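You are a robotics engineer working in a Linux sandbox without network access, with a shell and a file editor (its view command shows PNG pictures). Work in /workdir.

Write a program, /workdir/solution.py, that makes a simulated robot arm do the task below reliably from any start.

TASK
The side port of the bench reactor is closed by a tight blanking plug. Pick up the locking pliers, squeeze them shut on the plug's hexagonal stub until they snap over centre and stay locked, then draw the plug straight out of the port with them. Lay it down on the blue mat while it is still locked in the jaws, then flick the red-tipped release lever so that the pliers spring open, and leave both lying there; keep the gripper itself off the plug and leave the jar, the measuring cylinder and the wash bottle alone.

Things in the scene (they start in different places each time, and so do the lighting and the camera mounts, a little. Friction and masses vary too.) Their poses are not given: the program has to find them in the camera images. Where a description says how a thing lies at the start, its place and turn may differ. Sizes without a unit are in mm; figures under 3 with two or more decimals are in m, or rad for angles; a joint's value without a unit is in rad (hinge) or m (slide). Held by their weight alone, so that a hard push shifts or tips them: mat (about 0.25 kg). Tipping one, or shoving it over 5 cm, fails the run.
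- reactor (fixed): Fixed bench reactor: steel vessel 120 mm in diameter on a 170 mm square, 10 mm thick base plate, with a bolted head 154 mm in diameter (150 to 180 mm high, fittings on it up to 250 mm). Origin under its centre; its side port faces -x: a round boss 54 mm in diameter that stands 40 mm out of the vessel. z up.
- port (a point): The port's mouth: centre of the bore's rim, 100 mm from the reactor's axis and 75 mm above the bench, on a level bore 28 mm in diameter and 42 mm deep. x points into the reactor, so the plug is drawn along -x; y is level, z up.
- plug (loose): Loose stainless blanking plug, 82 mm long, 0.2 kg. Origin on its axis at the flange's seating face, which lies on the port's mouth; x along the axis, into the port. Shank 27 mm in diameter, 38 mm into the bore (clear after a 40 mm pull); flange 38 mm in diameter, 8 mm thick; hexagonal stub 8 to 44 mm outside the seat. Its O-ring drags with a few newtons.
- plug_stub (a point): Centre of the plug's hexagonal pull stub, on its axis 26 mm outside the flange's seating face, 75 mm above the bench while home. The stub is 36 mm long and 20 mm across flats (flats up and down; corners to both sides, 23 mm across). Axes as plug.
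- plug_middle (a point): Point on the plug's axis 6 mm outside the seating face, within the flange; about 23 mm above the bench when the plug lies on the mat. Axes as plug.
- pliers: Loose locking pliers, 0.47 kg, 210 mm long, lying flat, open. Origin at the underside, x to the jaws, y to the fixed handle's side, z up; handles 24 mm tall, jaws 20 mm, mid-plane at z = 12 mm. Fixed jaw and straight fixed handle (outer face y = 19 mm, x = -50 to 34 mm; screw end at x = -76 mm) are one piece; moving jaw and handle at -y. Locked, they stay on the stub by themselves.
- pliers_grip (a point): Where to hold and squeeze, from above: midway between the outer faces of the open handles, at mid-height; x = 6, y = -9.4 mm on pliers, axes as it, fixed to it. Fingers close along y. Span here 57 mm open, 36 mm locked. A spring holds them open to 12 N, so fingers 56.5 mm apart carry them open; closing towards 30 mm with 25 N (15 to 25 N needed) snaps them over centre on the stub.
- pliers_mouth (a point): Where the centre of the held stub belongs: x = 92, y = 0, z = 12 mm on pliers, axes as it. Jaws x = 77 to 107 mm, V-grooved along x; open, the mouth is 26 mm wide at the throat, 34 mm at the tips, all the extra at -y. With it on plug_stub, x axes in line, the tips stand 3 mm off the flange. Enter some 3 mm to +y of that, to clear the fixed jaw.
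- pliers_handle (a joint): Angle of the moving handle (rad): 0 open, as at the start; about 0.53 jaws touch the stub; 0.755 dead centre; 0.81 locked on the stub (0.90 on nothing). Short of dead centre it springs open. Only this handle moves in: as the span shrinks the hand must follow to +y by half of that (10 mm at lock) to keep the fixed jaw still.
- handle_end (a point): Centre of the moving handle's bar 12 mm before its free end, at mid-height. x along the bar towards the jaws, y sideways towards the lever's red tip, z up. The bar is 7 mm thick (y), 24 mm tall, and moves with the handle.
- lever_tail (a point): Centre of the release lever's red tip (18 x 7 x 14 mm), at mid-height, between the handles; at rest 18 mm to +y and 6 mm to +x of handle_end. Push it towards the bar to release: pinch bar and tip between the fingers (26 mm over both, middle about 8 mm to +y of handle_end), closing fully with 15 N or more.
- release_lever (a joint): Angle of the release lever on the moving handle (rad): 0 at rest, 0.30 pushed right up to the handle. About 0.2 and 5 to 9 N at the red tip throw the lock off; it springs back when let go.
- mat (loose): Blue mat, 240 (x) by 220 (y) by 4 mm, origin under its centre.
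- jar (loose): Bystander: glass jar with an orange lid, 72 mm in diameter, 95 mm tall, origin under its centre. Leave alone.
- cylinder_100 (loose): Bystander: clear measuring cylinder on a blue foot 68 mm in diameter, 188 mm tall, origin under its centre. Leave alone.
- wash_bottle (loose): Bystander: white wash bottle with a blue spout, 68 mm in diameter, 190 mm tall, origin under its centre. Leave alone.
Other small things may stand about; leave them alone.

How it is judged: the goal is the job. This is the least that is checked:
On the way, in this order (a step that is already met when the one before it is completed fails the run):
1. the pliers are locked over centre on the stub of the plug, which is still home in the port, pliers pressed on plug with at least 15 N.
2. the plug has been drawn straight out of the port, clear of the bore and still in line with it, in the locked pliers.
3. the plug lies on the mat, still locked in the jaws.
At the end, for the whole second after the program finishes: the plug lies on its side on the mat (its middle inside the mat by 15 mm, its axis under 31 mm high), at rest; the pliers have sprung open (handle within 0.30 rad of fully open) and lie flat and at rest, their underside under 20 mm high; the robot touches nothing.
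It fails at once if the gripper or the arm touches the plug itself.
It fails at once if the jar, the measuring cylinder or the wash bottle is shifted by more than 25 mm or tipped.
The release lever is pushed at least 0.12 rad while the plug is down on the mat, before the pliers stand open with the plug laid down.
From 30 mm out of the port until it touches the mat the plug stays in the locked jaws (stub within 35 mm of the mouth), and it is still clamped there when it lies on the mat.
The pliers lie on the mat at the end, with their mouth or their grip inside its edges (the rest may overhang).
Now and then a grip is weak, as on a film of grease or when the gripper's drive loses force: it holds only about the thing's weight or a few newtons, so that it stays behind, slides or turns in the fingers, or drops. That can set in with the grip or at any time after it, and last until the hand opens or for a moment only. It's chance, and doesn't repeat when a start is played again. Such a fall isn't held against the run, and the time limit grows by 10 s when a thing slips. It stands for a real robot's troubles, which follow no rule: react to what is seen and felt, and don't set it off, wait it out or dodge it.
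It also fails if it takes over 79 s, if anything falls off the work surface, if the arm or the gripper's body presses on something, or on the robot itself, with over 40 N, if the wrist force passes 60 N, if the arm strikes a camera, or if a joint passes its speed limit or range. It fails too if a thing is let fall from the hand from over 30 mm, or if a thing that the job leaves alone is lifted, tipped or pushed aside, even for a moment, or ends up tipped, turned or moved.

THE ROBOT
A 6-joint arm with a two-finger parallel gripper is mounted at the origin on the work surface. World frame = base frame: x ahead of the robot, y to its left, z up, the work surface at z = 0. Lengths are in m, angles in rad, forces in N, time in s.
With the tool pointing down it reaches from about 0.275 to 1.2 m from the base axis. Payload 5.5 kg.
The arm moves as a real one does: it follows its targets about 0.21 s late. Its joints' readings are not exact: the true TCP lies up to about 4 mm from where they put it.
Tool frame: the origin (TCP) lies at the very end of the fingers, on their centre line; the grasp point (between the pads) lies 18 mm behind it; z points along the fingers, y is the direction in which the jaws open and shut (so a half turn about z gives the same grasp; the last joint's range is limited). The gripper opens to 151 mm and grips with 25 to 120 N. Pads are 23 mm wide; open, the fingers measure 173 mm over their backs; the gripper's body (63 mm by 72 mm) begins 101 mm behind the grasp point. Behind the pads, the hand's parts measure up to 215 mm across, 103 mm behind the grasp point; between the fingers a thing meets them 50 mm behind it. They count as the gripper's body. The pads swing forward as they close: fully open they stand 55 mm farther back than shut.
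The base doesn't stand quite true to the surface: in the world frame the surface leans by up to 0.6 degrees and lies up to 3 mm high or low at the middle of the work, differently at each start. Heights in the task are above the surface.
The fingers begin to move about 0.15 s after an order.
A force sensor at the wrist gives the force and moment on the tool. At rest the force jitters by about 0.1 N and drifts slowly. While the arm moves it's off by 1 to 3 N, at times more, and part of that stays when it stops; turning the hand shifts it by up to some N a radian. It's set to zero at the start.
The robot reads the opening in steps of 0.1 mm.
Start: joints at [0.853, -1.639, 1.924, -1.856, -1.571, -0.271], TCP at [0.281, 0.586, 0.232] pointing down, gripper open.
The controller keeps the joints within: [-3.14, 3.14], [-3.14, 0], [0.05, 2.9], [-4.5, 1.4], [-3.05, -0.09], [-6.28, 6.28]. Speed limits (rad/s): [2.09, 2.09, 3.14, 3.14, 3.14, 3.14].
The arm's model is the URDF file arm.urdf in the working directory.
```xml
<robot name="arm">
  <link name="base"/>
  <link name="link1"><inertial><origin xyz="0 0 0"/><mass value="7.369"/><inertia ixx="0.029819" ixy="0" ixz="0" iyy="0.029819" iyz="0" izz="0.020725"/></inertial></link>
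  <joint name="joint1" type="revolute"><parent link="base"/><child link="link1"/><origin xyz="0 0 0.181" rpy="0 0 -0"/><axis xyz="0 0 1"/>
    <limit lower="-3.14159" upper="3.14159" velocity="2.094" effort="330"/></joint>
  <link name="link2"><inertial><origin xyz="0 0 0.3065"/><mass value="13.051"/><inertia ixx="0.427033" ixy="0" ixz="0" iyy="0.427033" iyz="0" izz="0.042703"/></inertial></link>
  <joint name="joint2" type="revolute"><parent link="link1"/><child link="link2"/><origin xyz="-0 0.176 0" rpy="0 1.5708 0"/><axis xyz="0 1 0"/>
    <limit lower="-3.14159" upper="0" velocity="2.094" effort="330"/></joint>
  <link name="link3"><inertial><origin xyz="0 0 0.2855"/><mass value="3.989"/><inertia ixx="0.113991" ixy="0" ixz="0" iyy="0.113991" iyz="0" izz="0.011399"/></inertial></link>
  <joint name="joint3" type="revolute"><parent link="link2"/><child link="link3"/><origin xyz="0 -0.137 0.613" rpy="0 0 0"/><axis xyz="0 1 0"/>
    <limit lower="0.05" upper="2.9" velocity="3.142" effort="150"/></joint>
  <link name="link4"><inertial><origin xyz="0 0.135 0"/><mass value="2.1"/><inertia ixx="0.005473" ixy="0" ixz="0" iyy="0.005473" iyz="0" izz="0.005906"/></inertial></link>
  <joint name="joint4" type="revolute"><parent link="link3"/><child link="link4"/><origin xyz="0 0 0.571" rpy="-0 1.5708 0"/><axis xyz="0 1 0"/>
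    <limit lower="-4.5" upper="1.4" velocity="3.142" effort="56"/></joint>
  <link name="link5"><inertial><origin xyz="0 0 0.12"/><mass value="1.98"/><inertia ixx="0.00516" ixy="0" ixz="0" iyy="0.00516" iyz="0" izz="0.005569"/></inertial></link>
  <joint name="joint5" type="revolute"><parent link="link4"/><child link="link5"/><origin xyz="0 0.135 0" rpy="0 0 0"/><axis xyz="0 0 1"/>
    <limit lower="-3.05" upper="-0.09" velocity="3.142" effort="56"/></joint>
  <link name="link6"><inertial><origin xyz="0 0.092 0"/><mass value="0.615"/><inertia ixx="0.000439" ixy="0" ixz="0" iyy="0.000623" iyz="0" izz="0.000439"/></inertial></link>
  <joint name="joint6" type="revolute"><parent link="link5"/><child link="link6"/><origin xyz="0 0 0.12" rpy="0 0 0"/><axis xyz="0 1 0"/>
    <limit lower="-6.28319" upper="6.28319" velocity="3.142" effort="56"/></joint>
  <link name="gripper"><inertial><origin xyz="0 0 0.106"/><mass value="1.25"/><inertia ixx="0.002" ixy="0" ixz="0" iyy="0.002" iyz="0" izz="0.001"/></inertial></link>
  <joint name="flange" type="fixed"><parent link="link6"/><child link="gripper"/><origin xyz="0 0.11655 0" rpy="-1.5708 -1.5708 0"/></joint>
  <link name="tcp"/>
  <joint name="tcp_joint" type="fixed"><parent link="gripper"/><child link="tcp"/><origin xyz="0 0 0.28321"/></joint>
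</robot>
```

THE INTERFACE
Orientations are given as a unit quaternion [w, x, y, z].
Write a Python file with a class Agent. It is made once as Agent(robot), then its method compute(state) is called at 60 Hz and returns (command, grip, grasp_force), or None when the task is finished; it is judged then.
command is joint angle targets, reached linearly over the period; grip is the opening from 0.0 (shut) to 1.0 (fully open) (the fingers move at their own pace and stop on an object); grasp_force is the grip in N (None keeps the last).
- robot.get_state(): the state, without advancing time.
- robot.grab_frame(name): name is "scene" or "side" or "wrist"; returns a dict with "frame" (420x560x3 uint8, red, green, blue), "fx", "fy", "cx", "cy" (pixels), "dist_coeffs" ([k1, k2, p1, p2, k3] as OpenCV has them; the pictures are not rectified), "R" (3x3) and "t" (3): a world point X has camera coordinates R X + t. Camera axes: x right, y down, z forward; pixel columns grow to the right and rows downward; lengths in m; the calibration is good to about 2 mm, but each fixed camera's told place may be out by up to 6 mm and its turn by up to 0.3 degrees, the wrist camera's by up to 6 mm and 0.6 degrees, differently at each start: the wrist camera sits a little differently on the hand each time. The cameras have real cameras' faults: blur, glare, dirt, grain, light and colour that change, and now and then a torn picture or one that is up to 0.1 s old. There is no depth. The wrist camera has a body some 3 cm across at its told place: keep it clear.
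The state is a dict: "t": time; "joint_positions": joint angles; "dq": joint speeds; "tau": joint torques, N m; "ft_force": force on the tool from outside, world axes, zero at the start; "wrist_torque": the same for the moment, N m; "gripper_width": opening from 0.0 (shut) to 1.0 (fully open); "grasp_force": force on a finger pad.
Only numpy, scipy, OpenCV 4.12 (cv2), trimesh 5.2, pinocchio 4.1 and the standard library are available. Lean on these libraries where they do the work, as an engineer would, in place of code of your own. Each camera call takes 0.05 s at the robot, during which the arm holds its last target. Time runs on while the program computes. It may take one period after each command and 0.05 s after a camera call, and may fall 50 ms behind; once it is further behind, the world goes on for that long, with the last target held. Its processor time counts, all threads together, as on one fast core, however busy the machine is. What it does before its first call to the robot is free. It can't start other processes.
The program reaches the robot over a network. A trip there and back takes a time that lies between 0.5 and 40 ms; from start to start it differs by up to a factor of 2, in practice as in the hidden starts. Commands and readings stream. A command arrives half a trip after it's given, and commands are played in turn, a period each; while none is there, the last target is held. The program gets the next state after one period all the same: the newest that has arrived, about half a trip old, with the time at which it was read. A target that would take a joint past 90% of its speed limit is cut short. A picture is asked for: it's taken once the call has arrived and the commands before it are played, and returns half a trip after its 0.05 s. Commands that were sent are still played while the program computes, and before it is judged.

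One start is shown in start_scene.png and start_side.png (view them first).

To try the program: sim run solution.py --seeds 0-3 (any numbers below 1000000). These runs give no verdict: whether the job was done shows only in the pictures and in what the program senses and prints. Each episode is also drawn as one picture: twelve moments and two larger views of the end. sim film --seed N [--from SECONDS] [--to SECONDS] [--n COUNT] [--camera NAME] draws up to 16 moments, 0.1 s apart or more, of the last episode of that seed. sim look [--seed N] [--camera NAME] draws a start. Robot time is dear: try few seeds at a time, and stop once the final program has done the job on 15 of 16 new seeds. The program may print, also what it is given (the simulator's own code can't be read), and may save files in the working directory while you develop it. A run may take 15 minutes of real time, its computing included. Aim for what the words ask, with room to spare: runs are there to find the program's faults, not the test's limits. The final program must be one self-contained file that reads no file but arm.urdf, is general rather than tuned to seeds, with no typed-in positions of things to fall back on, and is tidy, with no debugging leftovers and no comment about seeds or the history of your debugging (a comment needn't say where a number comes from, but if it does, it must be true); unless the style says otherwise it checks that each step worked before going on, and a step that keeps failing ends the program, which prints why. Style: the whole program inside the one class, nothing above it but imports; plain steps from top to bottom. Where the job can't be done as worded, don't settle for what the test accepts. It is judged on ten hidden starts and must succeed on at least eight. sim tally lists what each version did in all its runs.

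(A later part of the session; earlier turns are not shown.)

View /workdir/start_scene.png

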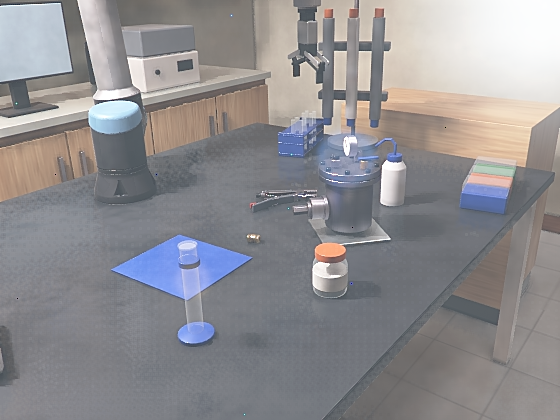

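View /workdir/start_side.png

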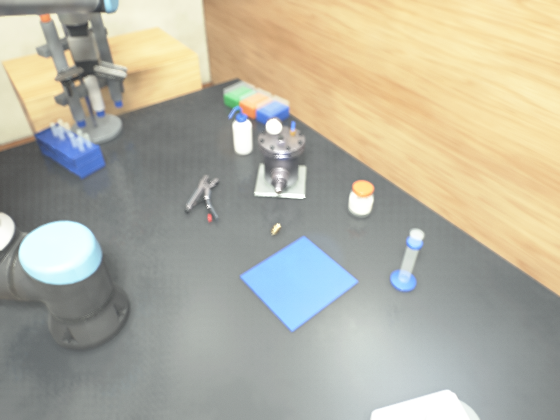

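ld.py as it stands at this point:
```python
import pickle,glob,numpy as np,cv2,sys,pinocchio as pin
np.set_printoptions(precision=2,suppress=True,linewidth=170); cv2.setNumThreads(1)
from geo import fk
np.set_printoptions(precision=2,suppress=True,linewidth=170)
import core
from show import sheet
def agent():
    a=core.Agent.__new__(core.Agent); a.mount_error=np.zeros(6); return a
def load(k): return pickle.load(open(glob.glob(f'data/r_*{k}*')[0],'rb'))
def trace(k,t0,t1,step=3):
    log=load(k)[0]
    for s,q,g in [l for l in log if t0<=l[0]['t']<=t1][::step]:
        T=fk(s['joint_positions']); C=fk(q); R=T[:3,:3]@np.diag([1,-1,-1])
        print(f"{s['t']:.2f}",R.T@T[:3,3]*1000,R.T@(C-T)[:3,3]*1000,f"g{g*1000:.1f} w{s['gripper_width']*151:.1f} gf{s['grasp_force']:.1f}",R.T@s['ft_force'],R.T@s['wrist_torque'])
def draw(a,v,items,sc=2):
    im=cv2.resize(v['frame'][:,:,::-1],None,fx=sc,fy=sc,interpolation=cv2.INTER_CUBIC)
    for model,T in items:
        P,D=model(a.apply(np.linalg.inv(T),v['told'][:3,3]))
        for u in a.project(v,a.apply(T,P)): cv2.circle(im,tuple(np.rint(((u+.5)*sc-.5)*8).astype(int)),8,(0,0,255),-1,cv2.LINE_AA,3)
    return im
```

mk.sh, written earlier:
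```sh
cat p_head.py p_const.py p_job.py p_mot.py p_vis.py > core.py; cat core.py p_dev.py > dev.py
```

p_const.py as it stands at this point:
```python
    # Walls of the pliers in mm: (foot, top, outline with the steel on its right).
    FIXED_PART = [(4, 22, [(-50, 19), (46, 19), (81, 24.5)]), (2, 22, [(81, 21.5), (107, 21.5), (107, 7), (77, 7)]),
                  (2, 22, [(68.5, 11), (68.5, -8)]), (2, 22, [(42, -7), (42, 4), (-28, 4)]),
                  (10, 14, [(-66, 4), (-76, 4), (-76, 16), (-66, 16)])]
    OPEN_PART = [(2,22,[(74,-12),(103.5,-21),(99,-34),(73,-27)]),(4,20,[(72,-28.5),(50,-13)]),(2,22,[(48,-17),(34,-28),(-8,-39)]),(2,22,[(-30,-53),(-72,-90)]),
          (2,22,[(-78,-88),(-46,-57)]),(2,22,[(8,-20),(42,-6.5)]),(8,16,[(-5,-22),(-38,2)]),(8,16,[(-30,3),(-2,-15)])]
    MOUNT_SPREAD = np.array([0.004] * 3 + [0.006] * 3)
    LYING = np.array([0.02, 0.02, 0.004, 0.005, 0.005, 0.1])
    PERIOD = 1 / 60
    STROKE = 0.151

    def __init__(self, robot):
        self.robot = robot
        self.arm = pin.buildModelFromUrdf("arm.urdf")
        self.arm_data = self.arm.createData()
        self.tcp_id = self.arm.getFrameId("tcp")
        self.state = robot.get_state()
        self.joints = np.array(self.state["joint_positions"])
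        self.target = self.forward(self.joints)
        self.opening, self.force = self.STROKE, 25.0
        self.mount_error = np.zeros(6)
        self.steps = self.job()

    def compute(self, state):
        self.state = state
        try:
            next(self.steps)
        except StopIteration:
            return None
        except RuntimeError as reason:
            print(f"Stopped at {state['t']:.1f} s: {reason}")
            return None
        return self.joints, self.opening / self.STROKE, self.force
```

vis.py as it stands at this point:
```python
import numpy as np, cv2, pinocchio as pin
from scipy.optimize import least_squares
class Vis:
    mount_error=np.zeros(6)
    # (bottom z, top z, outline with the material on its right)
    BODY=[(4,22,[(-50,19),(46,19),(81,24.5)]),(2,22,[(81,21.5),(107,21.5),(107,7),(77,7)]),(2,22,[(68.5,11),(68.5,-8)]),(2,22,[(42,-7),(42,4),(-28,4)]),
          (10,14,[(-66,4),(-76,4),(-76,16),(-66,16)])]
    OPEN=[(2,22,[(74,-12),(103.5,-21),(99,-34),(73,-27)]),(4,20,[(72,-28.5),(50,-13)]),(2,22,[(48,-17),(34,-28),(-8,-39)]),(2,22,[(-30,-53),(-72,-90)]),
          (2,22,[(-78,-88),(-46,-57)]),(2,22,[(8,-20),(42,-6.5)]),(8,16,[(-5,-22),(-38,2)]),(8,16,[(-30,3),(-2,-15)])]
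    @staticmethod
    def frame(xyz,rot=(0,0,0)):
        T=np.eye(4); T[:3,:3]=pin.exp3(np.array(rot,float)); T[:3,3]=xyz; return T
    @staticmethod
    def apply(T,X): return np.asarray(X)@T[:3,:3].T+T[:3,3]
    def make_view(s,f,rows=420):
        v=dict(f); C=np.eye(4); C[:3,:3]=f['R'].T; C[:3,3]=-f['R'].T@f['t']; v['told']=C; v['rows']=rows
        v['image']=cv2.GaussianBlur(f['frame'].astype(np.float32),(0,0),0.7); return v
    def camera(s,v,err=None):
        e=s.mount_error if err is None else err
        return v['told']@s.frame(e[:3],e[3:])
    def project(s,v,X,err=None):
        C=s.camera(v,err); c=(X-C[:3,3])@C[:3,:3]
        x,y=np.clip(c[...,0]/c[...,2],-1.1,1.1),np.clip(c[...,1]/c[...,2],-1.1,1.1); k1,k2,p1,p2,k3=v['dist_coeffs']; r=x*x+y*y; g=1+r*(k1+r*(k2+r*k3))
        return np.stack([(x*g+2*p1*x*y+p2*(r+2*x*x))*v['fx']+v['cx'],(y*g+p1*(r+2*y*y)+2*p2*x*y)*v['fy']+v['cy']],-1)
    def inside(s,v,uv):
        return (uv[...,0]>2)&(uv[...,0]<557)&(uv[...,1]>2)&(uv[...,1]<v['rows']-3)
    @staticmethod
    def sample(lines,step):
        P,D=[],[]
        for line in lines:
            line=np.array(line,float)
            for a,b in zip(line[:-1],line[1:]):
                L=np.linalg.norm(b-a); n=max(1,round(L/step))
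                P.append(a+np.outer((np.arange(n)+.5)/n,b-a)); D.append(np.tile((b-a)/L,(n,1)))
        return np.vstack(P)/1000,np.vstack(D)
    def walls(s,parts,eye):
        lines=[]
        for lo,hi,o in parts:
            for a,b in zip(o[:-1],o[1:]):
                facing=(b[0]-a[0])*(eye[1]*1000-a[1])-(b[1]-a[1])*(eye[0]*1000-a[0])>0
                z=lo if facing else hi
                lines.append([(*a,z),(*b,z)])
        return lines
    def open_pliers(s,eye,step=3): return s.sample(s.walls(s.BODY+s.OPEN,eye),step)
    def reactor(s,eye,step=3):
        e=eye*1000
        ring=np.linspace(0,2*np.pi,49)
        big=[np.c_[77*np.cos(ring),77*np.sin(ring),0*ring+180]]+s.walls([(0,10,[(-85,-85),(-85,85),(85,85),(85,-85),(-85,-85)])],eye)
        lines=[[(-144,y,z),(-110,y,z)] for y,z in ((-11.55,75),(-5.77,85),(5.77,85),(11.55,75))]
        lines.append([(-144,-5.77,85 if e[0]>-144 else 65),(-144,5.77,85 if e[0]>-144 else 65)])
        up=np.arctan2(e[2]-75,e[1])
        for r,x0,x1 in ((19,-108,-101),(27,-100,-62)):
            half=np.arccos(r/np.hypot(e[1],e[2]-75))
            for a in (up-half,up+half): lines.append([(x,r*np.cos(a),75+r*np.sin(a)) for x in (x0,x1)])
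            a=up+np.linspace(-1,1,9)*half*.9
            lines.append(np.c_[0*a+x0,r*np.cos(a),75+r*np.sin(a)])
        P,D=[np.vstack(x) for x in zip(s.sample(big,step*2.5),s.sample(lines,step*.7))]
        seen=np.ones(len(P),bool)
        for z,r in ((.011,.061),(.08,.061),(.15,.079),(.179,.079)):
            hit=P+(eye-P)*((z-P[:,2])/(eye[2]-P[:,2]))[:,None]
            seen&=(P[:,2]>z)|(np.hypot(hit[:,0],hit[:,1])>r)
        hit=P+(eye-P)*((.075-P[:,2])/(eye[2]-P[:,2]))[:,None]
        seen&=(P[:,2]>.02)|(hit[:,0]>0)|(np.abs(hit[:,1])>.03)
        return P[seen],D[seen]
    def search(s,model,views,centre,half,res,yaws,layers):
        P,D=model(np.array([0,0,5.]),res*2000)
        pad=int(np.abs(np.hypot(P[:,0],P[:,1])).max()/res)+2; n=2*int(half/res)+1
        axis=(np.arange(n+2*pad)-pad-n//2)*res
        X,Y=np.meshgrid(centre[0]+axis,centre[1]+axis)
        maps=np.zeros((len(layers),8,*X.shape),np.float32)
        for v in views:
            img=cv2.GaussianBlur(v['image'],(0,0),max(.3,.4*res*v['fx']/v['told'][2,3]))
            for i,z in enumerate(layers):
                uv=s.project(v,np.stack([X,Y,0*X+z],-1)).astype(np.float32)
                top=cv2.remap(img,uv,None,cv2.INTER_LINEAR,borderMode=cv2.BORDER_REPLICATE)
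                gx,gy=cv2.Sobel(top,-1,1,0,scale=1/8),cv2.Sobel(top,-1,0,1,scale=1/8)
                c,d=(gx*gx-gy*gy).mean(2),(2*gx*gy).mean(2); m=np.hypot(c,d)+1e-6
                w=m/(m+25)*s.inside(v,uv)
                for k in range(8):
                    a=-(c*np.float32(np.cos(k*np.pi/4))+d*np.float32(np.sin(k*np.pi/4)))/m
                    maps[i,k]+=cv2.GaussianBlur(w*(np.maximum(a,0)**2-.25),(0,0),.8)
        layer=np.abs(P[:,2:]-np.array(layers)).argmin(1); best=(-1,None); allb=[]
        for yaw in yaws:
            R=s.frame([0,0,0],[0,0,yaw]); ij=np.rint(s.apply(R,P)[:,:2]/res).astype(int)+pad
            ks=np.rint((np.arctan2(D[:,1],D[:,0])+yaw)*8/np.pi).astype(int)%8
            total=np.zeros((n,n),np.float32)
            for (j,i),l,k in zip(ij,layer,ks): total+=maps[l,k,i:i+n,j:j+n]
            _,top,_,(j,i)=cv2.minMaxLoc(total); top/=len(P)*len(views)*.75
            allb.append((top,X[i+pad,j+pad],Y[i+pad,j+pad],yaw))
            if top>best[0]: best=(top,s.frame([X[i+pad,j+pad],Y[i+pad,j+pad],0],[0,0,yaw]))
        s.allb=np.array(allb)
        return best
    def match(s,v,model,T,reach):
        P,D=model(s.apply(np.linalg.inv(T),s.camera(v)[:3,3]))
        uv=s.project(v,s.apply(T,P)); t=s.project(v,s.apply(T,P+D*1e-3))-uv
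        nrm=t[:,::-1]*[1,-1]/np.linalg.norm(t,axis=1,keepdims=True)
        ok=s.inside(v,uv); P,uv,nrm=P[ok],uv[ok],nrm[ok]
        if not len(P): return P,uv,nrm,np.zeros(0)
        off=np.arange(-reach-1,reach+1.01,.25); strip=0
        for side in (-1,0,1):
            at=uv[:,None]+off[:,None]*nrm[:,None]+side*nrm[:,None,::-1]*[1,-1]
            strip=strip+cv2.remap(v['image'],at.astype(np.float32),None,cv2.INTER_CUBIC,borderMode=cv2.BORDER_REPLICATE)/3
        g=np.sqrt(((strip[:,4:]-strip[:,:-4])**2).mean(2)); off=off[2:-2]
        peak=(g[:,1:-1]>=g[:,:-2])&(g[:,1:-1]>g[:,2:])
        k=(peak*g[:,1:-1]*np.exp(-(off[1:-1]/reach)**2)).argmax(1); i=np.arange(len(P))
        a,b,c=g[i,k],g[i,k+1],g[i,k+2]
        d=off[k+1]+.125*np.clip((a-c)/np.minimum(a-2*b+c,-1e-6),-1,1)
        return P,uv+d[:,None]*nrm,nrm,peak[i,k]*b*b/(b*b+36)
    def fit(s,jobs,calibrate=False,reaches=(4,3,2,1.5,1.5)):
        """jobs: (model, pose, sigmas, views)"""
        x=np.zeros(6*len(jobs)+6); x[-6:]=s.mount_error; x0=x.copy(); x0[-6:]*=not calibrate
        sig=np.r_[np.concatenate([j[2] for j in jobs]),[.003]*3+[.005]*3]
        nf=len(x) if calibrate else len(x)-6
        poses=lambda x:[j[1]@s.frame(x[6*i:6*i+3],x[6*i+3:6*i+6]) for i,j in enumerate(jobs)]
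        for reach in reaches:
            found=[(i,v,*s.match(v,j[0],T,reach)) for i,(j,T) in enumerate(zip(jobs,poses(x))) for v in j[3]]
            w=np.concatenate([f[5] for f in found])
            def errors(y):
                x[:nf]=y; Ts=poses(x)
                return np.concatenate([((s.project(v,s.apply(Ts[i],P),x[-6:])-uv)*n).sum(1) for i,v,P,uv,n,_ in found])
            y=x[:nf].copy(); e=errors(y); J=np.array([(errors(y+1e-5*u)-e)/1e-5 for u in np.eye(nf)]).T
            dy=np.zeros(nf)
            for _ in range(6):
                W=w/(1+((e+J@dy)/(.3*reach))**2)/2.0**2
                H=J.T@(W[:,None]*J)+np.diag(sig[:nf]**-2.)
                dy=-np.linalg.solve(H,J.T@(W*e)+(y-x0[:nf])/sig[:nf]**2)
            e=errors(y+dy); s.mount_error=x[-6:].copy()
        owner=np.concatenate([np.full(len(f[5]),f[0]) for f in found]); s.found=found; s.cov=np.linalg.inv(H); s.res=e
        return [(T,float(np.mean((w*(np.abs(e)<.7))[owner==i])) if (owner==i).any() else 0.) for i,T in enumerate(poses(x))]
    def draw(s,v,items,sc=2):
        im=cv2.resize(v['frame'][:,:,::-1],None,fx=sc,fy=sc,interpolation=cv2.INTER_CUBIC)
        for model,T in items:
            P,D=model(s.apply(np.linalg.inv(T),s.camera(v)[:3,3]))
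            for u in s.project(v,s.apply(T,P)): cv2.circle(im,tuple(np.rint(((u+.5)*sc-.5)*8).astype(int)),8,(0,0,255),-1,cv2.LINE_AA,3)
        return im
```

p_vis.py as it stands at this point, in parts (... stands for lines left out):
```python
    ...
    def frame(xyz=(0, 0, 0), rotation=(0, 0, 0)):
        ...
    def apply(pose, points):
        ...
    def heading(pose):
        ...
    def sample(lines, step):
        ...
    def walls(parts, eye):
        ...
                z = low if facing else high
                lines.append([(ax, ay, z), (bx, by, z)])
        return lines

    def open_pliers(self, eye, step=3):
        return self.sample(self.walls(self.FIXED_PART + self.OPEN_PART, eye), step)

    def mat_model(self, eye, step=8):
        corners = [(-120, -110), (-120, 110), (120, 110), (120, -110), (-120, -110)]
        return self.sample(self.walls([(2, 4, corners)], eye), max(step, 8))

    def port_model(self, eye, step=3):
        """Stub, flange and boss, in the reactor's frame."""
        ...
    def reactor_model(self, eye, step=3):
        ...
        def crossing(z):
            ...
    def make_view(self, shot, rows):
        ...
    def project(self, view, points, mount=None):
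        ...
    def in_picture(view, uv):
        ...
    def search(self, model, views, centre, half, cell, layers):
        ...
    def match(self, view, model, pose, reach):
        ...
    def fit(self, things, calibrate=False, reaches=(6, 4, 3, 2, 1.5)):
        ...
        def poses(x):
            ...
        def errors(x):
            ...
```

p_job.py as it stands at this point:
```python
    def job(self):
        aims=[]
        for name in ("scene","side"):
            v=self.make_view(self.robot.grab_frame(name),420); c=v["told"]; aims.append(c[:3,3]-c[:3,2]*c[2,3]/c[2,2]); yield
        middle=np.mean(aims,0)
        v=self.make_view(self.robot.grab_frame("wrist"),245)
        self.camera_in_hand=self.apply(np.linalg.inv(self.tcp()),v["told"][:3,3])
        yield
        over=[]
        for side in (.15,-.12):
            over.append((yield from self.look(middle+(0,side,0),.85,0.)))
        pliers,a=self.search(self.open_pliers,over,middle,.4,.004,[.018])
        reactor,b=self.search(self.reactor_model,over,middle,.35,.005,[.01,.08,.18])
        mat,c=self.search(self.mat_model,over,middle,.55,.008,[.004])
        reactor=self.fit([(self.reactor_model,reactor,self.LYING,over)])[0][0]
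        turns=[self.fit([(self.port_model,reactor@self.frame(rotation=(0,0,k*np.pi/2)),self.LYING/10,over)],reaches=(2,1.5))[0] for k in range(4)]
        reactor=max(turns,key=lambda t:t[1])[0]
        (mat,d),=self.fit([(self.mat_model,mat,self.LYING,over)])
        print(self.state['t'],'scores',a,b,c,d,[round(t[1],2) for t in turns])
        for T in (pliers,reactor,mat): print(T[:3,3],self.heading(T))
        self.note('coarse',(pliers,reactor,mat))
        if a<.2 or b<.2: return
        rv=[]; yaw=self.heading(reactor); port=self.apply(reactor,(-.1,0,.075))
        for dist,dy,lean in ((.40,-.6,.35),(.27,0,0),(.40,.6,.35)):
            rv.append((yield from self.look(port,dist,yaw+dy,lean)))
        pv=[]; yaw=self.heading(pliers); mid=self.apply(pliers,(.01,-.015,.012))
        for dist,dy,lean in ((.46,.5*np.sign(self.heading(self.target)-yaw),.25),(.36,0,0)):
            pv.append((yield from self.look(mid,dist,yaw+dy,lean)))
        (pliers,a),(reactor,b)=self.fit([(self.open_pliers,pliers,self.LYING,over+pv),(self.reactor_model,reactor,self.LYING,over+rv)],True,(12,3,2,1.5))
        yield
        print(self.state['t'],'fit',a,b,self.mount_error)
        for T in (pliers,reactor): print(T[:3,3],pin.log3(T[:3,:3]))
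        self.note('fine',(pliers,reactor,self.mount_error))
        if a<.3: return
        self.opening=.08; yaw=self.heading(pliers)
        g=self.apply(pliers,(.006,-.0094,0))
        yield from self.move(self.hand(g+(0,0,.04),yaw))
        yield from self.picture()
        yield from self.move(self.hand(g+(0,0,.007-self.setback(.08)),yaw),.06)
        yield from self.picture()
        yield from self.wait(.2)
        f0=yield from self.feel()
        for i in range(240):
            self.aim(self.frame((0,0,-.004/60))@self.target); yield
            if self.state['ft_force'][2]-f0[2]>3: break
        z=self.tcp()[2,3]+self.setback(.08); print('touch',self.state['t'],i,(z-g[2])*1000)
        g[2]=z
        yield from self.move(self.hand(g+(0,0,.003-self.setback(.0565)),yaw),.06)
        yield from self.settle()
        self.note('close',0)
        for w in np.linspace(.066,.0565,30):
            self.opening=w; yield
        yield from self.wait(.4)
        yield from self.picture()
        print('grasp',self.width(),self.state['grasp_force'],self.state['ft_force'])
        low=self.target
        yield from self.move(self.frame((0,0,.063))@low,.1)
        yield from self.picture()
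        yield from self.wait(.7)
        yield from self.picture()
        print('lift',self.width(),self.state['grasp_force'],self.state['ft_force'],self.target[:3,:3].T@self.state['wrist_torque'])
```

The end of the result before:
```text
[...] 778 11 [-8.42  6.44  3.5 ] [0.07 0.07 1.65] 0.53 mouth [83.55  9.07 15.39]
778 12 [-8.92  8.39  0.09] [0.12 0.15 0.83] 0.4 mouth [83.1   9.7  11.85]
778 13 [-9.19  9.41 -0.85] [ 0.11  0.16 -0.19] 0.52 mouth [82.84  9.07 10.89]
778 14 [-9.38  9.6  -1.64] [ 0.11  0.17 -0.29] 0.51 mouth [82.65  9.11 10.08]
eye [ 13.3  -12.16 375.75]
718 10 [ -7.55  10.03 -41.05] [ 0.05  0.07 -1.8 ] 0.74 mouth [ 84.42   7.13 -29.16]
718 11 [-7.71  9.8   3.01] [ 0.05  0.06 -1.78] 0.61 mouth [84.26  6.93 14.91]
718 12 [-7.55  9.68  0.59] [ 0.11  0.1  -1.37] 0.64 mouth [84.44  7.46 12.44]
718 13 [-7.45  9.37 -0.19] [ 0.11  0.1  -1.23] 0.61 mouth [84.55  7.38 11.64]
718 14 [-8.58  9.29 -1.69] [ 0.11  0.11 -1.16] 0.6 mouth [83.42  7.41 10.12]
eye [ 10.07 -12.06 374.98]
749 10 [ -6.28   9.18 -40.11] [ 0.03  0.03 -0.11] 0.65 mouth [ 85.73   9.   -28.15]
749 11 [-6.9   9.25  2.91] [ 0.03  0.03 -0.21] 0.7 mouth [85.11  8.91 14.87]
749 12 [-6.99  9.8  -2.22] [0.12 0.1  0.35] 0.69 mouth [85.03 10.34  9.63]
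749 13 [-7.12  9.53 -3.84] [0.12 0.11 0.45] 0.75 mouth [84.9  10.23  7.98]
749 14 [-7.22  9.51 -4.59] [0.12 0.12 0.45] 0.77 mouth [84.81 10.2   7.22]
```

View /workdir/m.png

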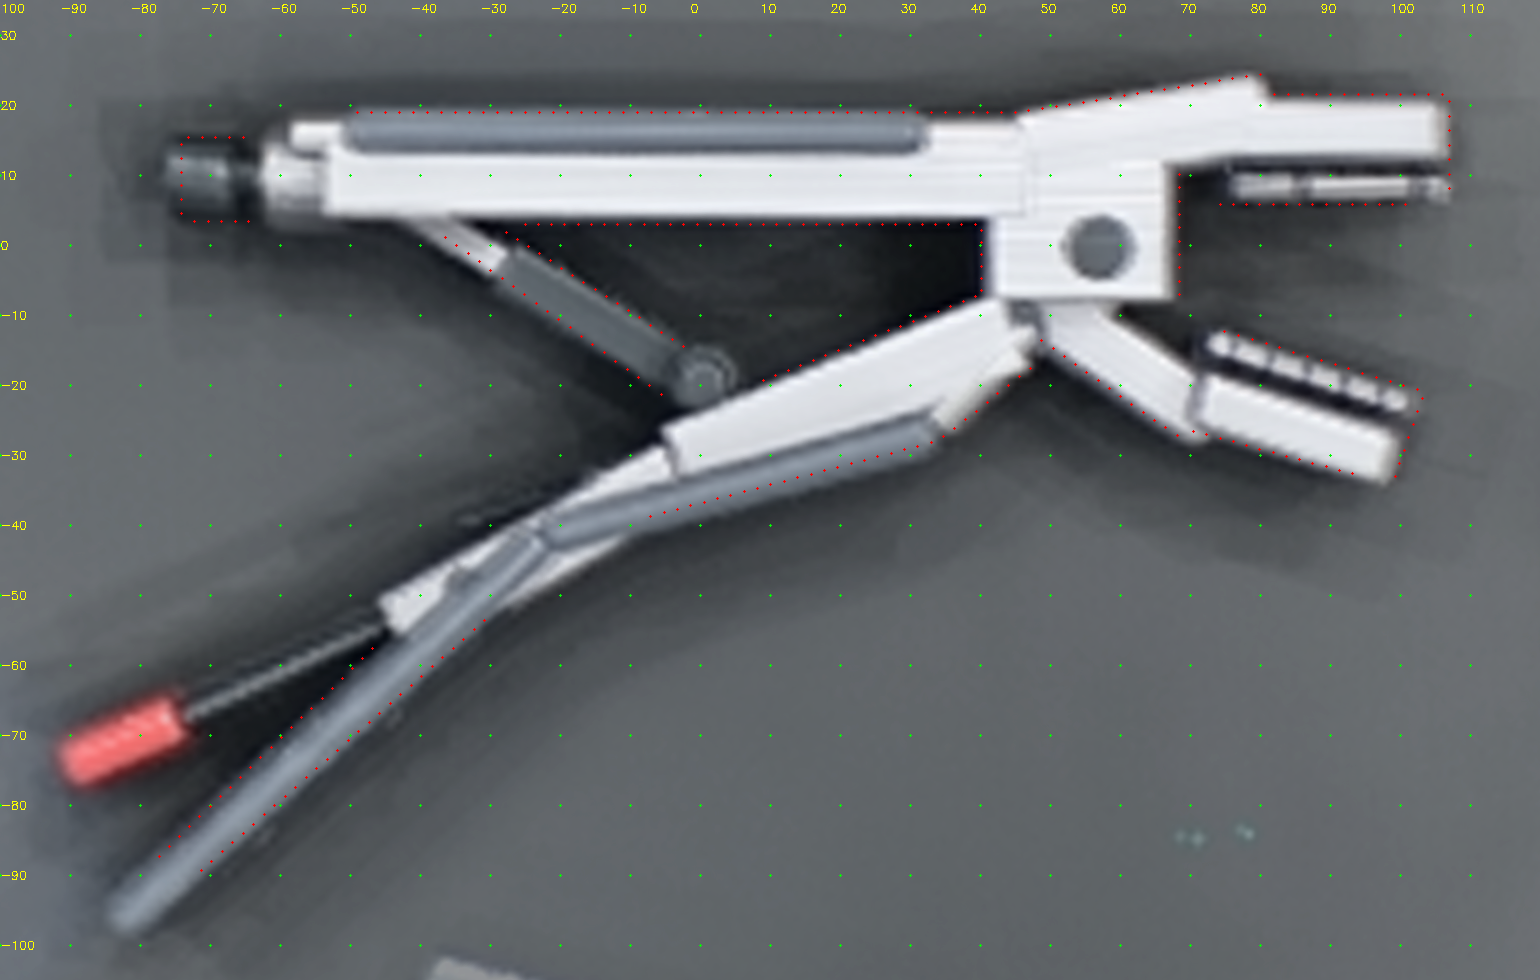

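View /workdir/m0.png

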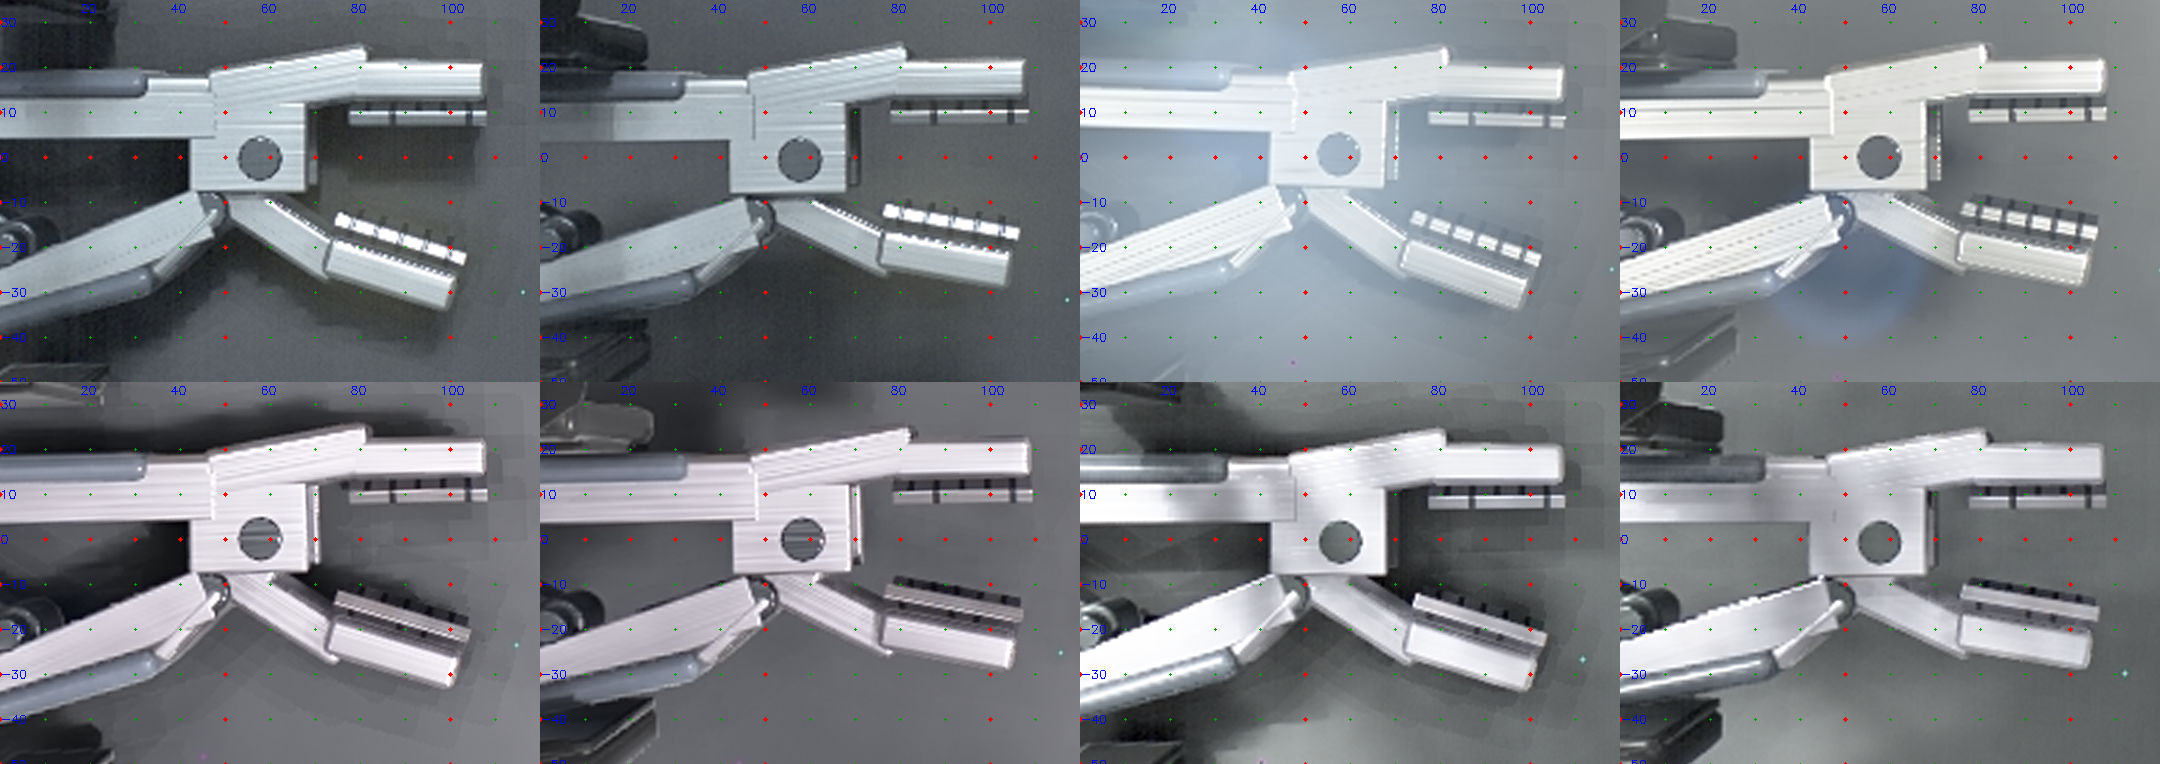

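```bash
cd /workdir; cat > t4.py <<'E'
from ld import *
S=dict(a=[(-48,19.2),(30,19.2),20],b=[(-48,13.2),(30,13.2),22],c=[(-30,4.4),(41,4.3),22],d=[(34,17.5),(45,17.5),22],e=[(47,18.4),(79,24.3),22],f=[(82,20.6),(105,20.6),22],
g=[(106.3,20),(106.3,13),22],h=[(78,12.6),(105,12.6),22],i=[(78,7),(106,7),18],j=[(67.5,11),(67.5,-7),22],k=[(67,-7.6),(60,-7.6),22],l=[(41.5,-7),(41.5,4),22],n=[(-62.5,6),(-62.5,14),18],n2=[(-76,7),(-76,13),16],
m1=[(55.5,4.3),(59.1,4.3),23],m2=[(55.5,-4.9),(59.1,-4.9),23],m3=[(52.6,-2),(52.6,1.6),23],m4=[(62,-2),(62,1.6),23],
o=[(4,-22.8),(41,-8),22],p=[(-2,-33),(32,-24.2),22],q=[(-10,-40),(32,-29),20],r=[(35,-26.5),(46,-17.8),22],s=[(50,-14.5),(70,-27.8),20],t=[(60,-10.5),(71,-17.5),20],u=[(73,-26.8),(97,-33.8),22],
v=[(73,-18.6),(99,-26.3),22],w=[(100.3,-27),(98.4,-33),22],x=[(74,-12.5),(101,-21),18],y1=[(-32,-54),(-78,-95.5),20],y2=[(-46,-59),(-83,-93),20],y3=[(-43,-50),(-8,-30),20],
z1=[(-27,-1),(-4,-15),16],z2=[(-38,2),(-8,-19),16],r1=[(-90,-70.5),(-77,-64.5),19],r2=[(-87.5,-77.3),(-74.5,-71),19])
L={k:np.array([[*a,z],[*b,z]],float) for k,(a,b,z) in S.items()}
runs=[]
for k in ('852','778','718','749'):
    log,pics,notes=load(k); a=agent(); P,R,a.mount_error=[n for n in notes if n[1]=='fine'][0][2]
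    V=[a.make_view(p[2],p[1]) for p in pics]; runs.append([a,P,R,V])
model=lambda eye,step=3:a.sample(list(L.values()),2)
for it in range(5):
    for r in runs:
        a,P,R,V=r
        (P,q1),(R,q2)=a.fit([(model,P,a.LYING,V[3:12]),(a.reactor_model,R,a.LYING,V[3:10])],True,(3,2,1.5,1.5)); r[1:3]=P,R
        if it==4: print(round(q1,2),round(q2,2),P[:3,3]*1e3,R[:3,3]*1e3,pin.log3(P[:3,:3])*1e3,pin.log3(R[:3,:3])*1e3,a.mount_error*1e3)
    for k,seg in L.items():
        A=[];B=[];W=[]; d=seg[1]-seg[0]; ln=np.linalg.norm(d); d/=ln; nn=np.array([-d[1],d[0],0])
        for a,P,R,V in runs:
            for v in V[5:12]:
                p,uv,n,w=a.match(v,lambda e:a.sample([seg],1.5),P,2)
                if not len(p): continue
                f=lambda dp:((a.project(v,a.apply(P,p+dp/1e3))-uv)*n).sum(1)
                e=f(0*nn); t=((p*1e3-seg[0])@d/ln-.5)
                A.append(np.c_[f(nn)-e,(f(nn)-e)*t,f(np.array([0,0,1.]))-e]); B.append(e); W.append(w)
        A=np.vstack(A);B=np.concatenate(B);W=np.concatenate(W); x=np.zeros(3)
        for _ in range(5):
            w=W/(1+((B+A@x)/.5)**2); x=-np.linalg.solve(A.T@(w[:,None]*A)+np.diag([.1,3 if ln>12 else 1e3,.1]),A.T@(w*B))
        seg+=np.outer([x[0]-x[1]/2,x[0]+x[1]/2],nn); seg[:,2]+=x[2]
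        if it==4: print(k,seg.round(1).tolist(),'q',round(np.mean(W*(abs(B+A@x)<.7)),2))
E
python3 t4.py
```

```text
0.88 0.67 [504.58 245.8    2.26] [710.87 209.27  -1.16] [  -6.07    9.4  1304.3 ] [  -0.9     9.92 1024.94] [ 4.69 -1.74 -0.72  3.81  2.3   3.44]
0.88 0.61 [498.46 302.91   2.51] [685.64 146.08   0.07] [  3.54  -3.47 781.35] [  2.44   2.72 642.66] [ 0.12 -3.96 -2.72  0.56 -2.48 -5.12]
0.8 0.6 [505.55 248.31  -0.45] [692.75  82.17  -0.85] [  -7.69   -0.73 1183.32] [ -6.62  -2.42 860.64] [ 0.23  0.07 -0.16  3.3   4.66  1.75]
0.85 0.69 [542.72 274.55   3.92] [745.93 138.95   1.  ] [   2.41    0.06 1117.81] [ -0.85  11.61 636.53] [ 1.18  3.08 -4.56  4.37  0.5   5.47]
a [[-48.0, 19.3, 22.5], [30.0, 19.0, 22.5]] q 0.77
b [[-48.0, 13.1, 22.2], [30.0, 12.7, 22.2]] q 0.98
c [[-30.0, 4.4, 22.0], [41.0, 4.1, 22.0]] q 0.98
d [[34.0, 16.9, 22.4], [45.0, 16.9, 22.4]] q 0.79
e [[47.0, 18.5, 22.5], [79.2, 23.2, 22.5]] q 0.8
f [[82.0, 20.2, 22.8], [105.0, 19.6, 22.8]] q 0.78
g [[105.8, 20.0, 23.0], [105.8, 13.0, 23.0]] q 0.79
h [[78.0, 13.2, 20.5], [105.0, 12.9, 20.5]] q 0.94
i [[78.0, 6.7, 21.7], [106.0, 6.7, 21.7]] q 0.93
j [[67.5, 11.0, 22.7], [67.4, -7.0, 22.7]] q 0.97
k [[67.0, -7.6, 22.0], [60.0, -7.6, 22.0]] q 0.95
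l [[42.0, -7.0, 21.9], [42.0, 4.0, 21.9]] q 0.98
n [[-61.8, 6.0, 18.8], [-61.8, 14.0, 18.8]] q 0.98
n2 [[-75.7, 7.0, 18.8], [-75.7, 13.0, 18.8]] q 0.75
m1 [[55.5, 4.1, 21.9], [59.1, 4.1, 21.9]] q 0.91
m2 [[55.5, -5.0, 22.9], [59.1, -5.0, 22.9]] q 0.93
m3 [[53.0, -2.0, 23.3], [53.0, 1.6, 23.3]] q 0.93
m4 [[62.1, -2.0, 22.7], [62.1, 1.6, 22.7]] q 0.87
o [[3.9, -22.5, 21.5], [40.9, -7.7, 21.5]] q 0.99
p [[-2.1, -32.8, 21.3], [31.8, -23.5, 21.3]] q 0.95
q [[-9.8, -40.8, 26.7], [32.2, -29.8, 26.7]] q 0.64
r [[34.5, -25.9, 24.9], [45.8, -17.6, 24.9]] q 0.6
s [[50.4, -13.9, 18.5], [70.2, -27.6, 18.5]] q 0.9
t [[59.9, -10.6, 19.6], [70.8, -17.8, 19.6]] q 0.9
u [[73.2, -26.0, 21.2], [97.0, -33.6, 21.2]] q 0.91
v [[73.1, -18.4, 22.2], [98.9, -26.8, 22.2]] q 0.89
w [[100.2, -27.0, 21.5], [98.3, -33.0, 21.5]] q 0.71
x [[73.9, -12.7, 17.6], [100.8, -21.6, 17.6]] q 0.58
y1 [[-31.4, -54.7, 22.5], [-77.5, -96.1, 22.5]] q 0.58
y2 [[-45.7, -59.3, 23.9], [-82.9, -93.2, 23.9]] q 0.6
y3 [[-43.3, -49.5, 20.9], [-8.1, -29.9, 20.9]] q 0.95
z1 [[-26.1, 0.5, 16.0], [-2.8, -13.0, 16.0]] q 0.78
z2 [[-38.7, 1.1, 15.5], [-7.8, -18.6, 15.5]] q 0.93
r1 [[-89.8, -70.8, 16.9], [-76.8, -65.0, 16.9]] q 0.94
r2 [[-87.7, -76.9, 18.6], [-74.4, -71.2, 18.6]] q 0.93
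```

```bash
cd /workdir; python3 - <<'E'
import re
c=open('p_const.py').read()
i=c.index('    MOUNT_SPREAD')
c='''    # Edges of the pliers seen from above, in mm: (height, polyline).
    FIXED_EDGES = [
        (22, [(-48, 19.3), (30, 19.2)]), (22, [(-48, 13.2), (30, 13)]), (22, [(-30, 4.5), (41, 4.5)]),
        (22, [(34, 17.2), (45, 17.2)]), (22, [(47.4, 18.8), (79.6, 23.6)]), (19, [(-61.4, 6), (-61.4, 14)]),
        (22, [(82, 20.4), (106.3, 20.2), (106.3, 13.3)]), (21, [(78, 13.3), (105, 13.3)]),
        (21.5, [(78, 7), (106, 7)]), (22, [(67.9, 11), (67.9, -7.3), (60, -7.3)]), (22, [(42.4, -7), (42.4, 4)]),
        (22.5, [(62.7, 0), (61.3, 3.3), (58, 4.7), (54.7, 3.3), (53.3, 0), (54.7, -3.3), (58, -4.7),
                (61.3, -3.3), (62.7, 0)])]
    OPEN_EDGES = [
        (21.5, [(4.3, -22.2), (41.3, -7.4)]), (21.5, [(-1.7, -32.5), (32.2, -23.2)]),
        (19, [(50.8, -13.6), (70.6, -27.3)]), (19, [(60.3, -10.3), (71.2, -17.5)]),
        (22, [(73.5, -18.1), (100.6, -26.9), (98.5, -33.6), (73.6, -25.7)]),
        (22, [(-31, -54.4), (-77.1, -95.8)]), (22, [(-45.3, -59), (-82.5, -92.9)]),
        (21, [(-42.9, -49.2), (-7.7, -29.6)]), (16, [(-25.7, 0.8), (-2.4, -12.7)]), (16, [(-38.3, 1.4), (-7.4, -18.3)]),
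        (18, [(-76.4, -64.7), (-89.8, -70.7), (-87.3, -76.6), (-74, -70.9)])]
    MOUTH = np.array([0.092, 0, 0.012])
    GRIP = np.array([0.006, -0.0094, 0])
    STUB = np.array([-0.126, 0, 0.075])
'''+c[i:]
open('p_const.py','w').write(c)
v=open('p_vis.py').read()
a=v.index('    def open_pliers'); b=v.index('    def mat_model')
v=v[:a]+'''    def top_edges(self, edges, step):
        return self.sample([[(x, y, z) for x, y in line] for z, line in edges], step)

    def pliers_body(self, eye, step=2):
        return self.top_edges(self.FIXED_EDGES, step)

    def open_pliers(self, eye, step=3):
        return self.top_edges(self.FIXED_EDGES + self.OPEN_EDGES, step)

'''+v[b:]
open('p_vis.py','w').write(v)
j=open('p_job.py').read()
j=j[:j.index('        self.opening=.08; yaw')]+'''        self.opening=.075; yaw=self.heading(pliers)
        g=self.apply(pliers,self.GRIP)
        yield from self.move(self.hand(g+(0,0,.04),yaw))
        v=yield from self.picture()
        (pliers,a),=self.fit([(self.open_pliers,pliers,np.array([.004,.004,.0005,.001,.001,.02]),[v])],reaches=(3,2,1.5))
        print('near',a,self.apply(pliers,self.GRIP)-g); g=self.apply(pliers,self.GRIP); yaw=self.heading(pliers)
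        self.opening=.066
        at=lambda w:self.hand(g+(0,0,.0035-self.setback(w)),yaw)
        yield from self.move(at(.06),.06)
        yield from self.settle()
        f0=yield from self.feel()
        for w in np.r_[np.linspace(.066,.0605,15),np.arange(.0605,.055,-.004/60)]:
            self.opening=w; self.aim(at(min(w,.06))); yield
            if self.state['grasp_force']>5 and self.width()<.06: break
        yield from self.wait(.3)
        v=yield from self.picture()
        print('grasp',self.state['t'],self.opening,self.width(),self.state['grasp_force'],self.state['ft_force'])
        HELD=np.array([.004,.004,.0005,.001,.001,.02])
        (pliers,a),=self.fit([(self.pliers_body,pliers,HELD,[v])],reaches=(4,3,2,1.5))
        held=np.linalg.inv(self.tcp())@pliers
        yield from self.move(self.frame((0,0,.063))@self.target,.1)
        yield from self.picture()
        f=yield from self.feel()
        print('lift',a,self.width(),self.state['grasp_force'],f-f0,self.target[:3,:3].T@self.state['wrist_torque'])
        def mouth_at(dx,dy,dz=0):
            T=self.hand((0,0,0),self.heading(reactor)); T=self.hand((0,0,0),2*self.heading(reactor)-self.heading(T@held))
            T[:3,3]=self.apply(reactor,self.STUB+(dx,dy,dz))-self.apply(T@held,self.MOUTH); return T
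        yield from self.move(mouth_at(-.06,.07),.16)
        yield from self.move(mouth_at(-.038,.002),.12)
        v=yield from self.picture()
        (P,a),(R,b)=self.fit([(self.pliers_body,self.tcp()@held,HELD,[v]),(self.port_model,reactor,np.array([.002,.002,.0003,.0005,.0005,.001]),[v])],reaches=(4,3,2,1.5))
        print('pre',self.state['t'],a,b,(self.apply(P,self.MOUTH)-self.apply(self.tcp()@held,self.MOUTH))*1e3,(self.apply(R,self.STUB)-self.apply(reactor,self.STUB))*1e3)
        held=np.linalg.inv(self.tcp())@P; reactor=R
        self.note('pre',(P,R))
        yield from self.move(mouth_at(-.036,.0018),.05)
        f1=yield from self.feel()
        for dx in np.arange(-.036,-.001,.025/60):
            self.aim(mouth_at(dx,.0018)); yield
            if np.linalg.norm(self.state['ft_force']-f1)>5: print('blocked',dx); return
        yield from self.picture()
        print('in',self.state['t'],self.state['ft_force']-f1)
        w0=self.width(); self.force=40; give=np.zeros(3); Rr=reactor[:3,:3]
        def comply():
            f=Rr.T@(self.state['ft_force']-f1); f=np.sign(f)*np.maximum(abs(f)-1,0)
            give[1:]+=np.clip(f[1:]*.00012,-.003,.003)/60
        for i in range(190):
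            w=max(.030,w0-i*.012/60); self.opening=w
            wf=max(w,self.width()-.003,.036); comply()
            self.aim(mouth_at(-.001,.0018*max(0,1-i/30)+(w0-wf)/2+give[1],self.setback(w0)-self.setback(wf)+give[2])); yield
        yield from self.picture()
        print('locked',self.state['t'],self.width(),self.state['grasp_force'],Rr.T@(self.state['ft_force']-f1),give*1e3)
        if self.width()>.04: return
        T0=self.target; give[:]=0
        for i in range(170):
            comply(); d=.025*i/60
            self.aim(self.frame(Rr@(give-(d,0,0)))@T0); yield
            if np.linalg.norm(self.state['ft_force'])>45: print('stuck'); return
        v=yield from self.picture()
        f=yield from self.feel()
        print('out',self.state['t'],self.width(),f-f0,give*1e3)
        held=self.frame((0,-(w0-self.width())/2*-1,self.setback(w0)-self.setback(self.width())))@held
        (P,a),=self.fit([(self.pliers_body,self.tcp()@held,HELD,[v])])
        print('held',a,(self.apply(P,self.MOUTH)-self.apply(self.tcp()@held,self.MOUTH))*1e3)
        self.note('out',P)
        held=np.linalg.inv(self.tcp())@P
        ds=[self.heading(mat)+s*.742+k*np.pi for s in (1,-1) for k in (-2,-1,0,1,2)]
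        yaw=min(ds,key=lambda d:abs(d-self.heading(self.target)))
        T=self.hand((0,0,0),yaw,.04)
        spot=mat[:3,3]+.065*np.array([np.cos(yaw),np.sin(yaw),0])+(0,0,.023)
        T[:3,3]=spot-self.apply(T@held,(.112,0,.012))
        yield from self.move(self.frame((0,0,.05))@T,.18)
        yield from self.move(self.frame((0,0,.007))@T,.08)
        yield from self.settle()
        f2=yield from self.feel()
        for i in range(150):
            self.aim(self.frame((0,0,-.006/60))@self.target); yield
            if self.state['ft_force'][2]-f2[2]>3: break
        print('down',self.state['t'],(self.tcp()-T)[2,3]*1e3)
        self.aim(self.tcp()); yield from self.wait(.2)
        P=self.tcp()@held
        T0=self.target; w0=self.width()
        for w in np.linspace(w0,.06,30):
            self.opening=w; yield
        yield from self.wait(.2)
        yield from self.move(self.frame((0,0,.06))@self.target,.15)
        self.note('laid',P)
        self.opening=.151
        for d,x in ((.40,.02),(.30,-.04)):
            yield from self.look(self.apply(P,(x,-.01,.012)),d,yaw)

'''
open('p_job.py','w').write(j)
E
sh mk.sh; sim run dev.py --seeds 1-2
```

```text
seed 1: ran (39.78 s, 0.7 s of it while the program computed)
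  peaks (forces smoothed over 0.04 s; joint_speed as a share of its limit): {'wrist_N': 34.11, 'joint_speed': 0.57}
  printed:
    3.9083 scores 0.5856498082478842 0.2994493710097446 0.7903794036514458 0.9549765751279634 [np.float64(0.67), np.float64(0.12), np.float64(0.06), np.float64(0.02)]
    [0.5007 0.2523 0.    ] 1.3
    [ 0.7064  0.2178 -0.0002] 1.028302410367917
    [ 0.4436 -0.2046  0.0009] 3.1213054162955243
    12.5417 fit 0.9206459152866417 0.719304420769851 [ 0.0049 -0.0013 -0.0004  0.0047  0.0024  0.0024]
    [0.5049 0.2454 0.0019] [-0.0001  0.0004  1.3034]
    [ 0.711   0.2096 -0.0011] [-0.0002  0.005   1.0279]
    near 0.9166617760291467 [ 0.0001 -0.0001 -0.    ]
    grasp 16.3417 0.05836666666666668 0.058605623342175076 10.032016957411543 [ 0.0218 -1.0499  3.8003]
    lift 0.8702479771205357 0.05848145888594165 7.257440112371114 [ 0.1458  0.2092 -4.8882] [ 0.0304  0.0055 -0.0023]
    pre 20.7833 0.7776895432245163 0.891834202097423 [-0.0611  0.0776 -0.0433] [ 0.1814  0.4199 -0.0008]
    in 23.1917 [-0.0199  0.5765  0.4922]
    locked 27.55 0.03724933687002653 40.95696266955201 [-0.9444 -5.3692  2.0927] [ 0.     -1.2019  0.3561]
    out 31.2333 0.03712517241379311 [ 0.1281  0.0842 -6.5066] [ 0.     -0.6033 -0.0537]
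    held 0.5428985739653965 [-1.742   0.7725 -0.0121]
    down 34.4833 7.69577608604971
    data/r_215174_935.pkl
seed 2: ran (39.73 s, 0.65 s of it while the program computed)
  peaks (forces smoothed over 0.04 s; joint_speed as a share of its limit): {'wrist_N': 23.96, 'joint_speed': 0.59}
  printed:
    3.875 scores 0.580689203171503 0.32502018097908264 0.7659961218121408 0.8634922422211746 [np.float64(0.62), np.float64(0.13), np.float64(0.11), np.float64(0.03)]
    [0.4911 0.2979 0.    ] 0.8
    [ 0.6809  0.1431 -0.0012] 0.6405592510755242
    [ 0.5063 -0.2148 -0.0009] 0.07821694950700396
    12.6417 fit 0.9318282436317121 0.6645789100291337 [ 0.0001 -0.0037 -0.0033  0.0008 -0.0027 -0.0056]
    [0.4982 0.3024 0.0031] [0.0003 0.0003 0.7825]
    [ 0.6857  0.1465 -0.    ] [0.0011 0.0007 0.6455]
    near 0.9278486938476562 [ 0.     -0.0002 -0.    ]
    grasp 16.4083 0.05836666666666668 0.058605623342175076 10.109823876991868 [ 0.4309 -0.7815  2.8055]
    lift 0.8328429449172247 0.05848145888594165 7.484006096074154 [ 0.3565 -0.3091 -5.0476] [0.0338 0.0235 0.002 ]
    pre 20.9833 0.6657693772088914 0.5961968478034524 [ 0.0726  0.0004 -0.0522] [ 0.8233  0.3965 -0.0001]
    in 23.4083 [-0.1662 -0.3138  0.432 ]
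    locked 27.7583 0.03712517241379311 40.964698093011975 [-1.8993 -5.5268  2.4658] [ 0.     -1.1986  0.4013]
    out 31.4083 0.03687684350132626 [ 0.3847 -0.4608 -6.4102] [ 0.     -0.6036 -0.0578]
    held 0.5389997209821429 [-1.1713  1.359  -0.0127]
    down 34.5083 7.676288778842449
    data/r_215174_549.pkl
seed 1 drawn, picture: /workdir/pics/film_9_1.png
seed 2 drawn, picture: /workdir/pics/film_9_2.png
2 run
```

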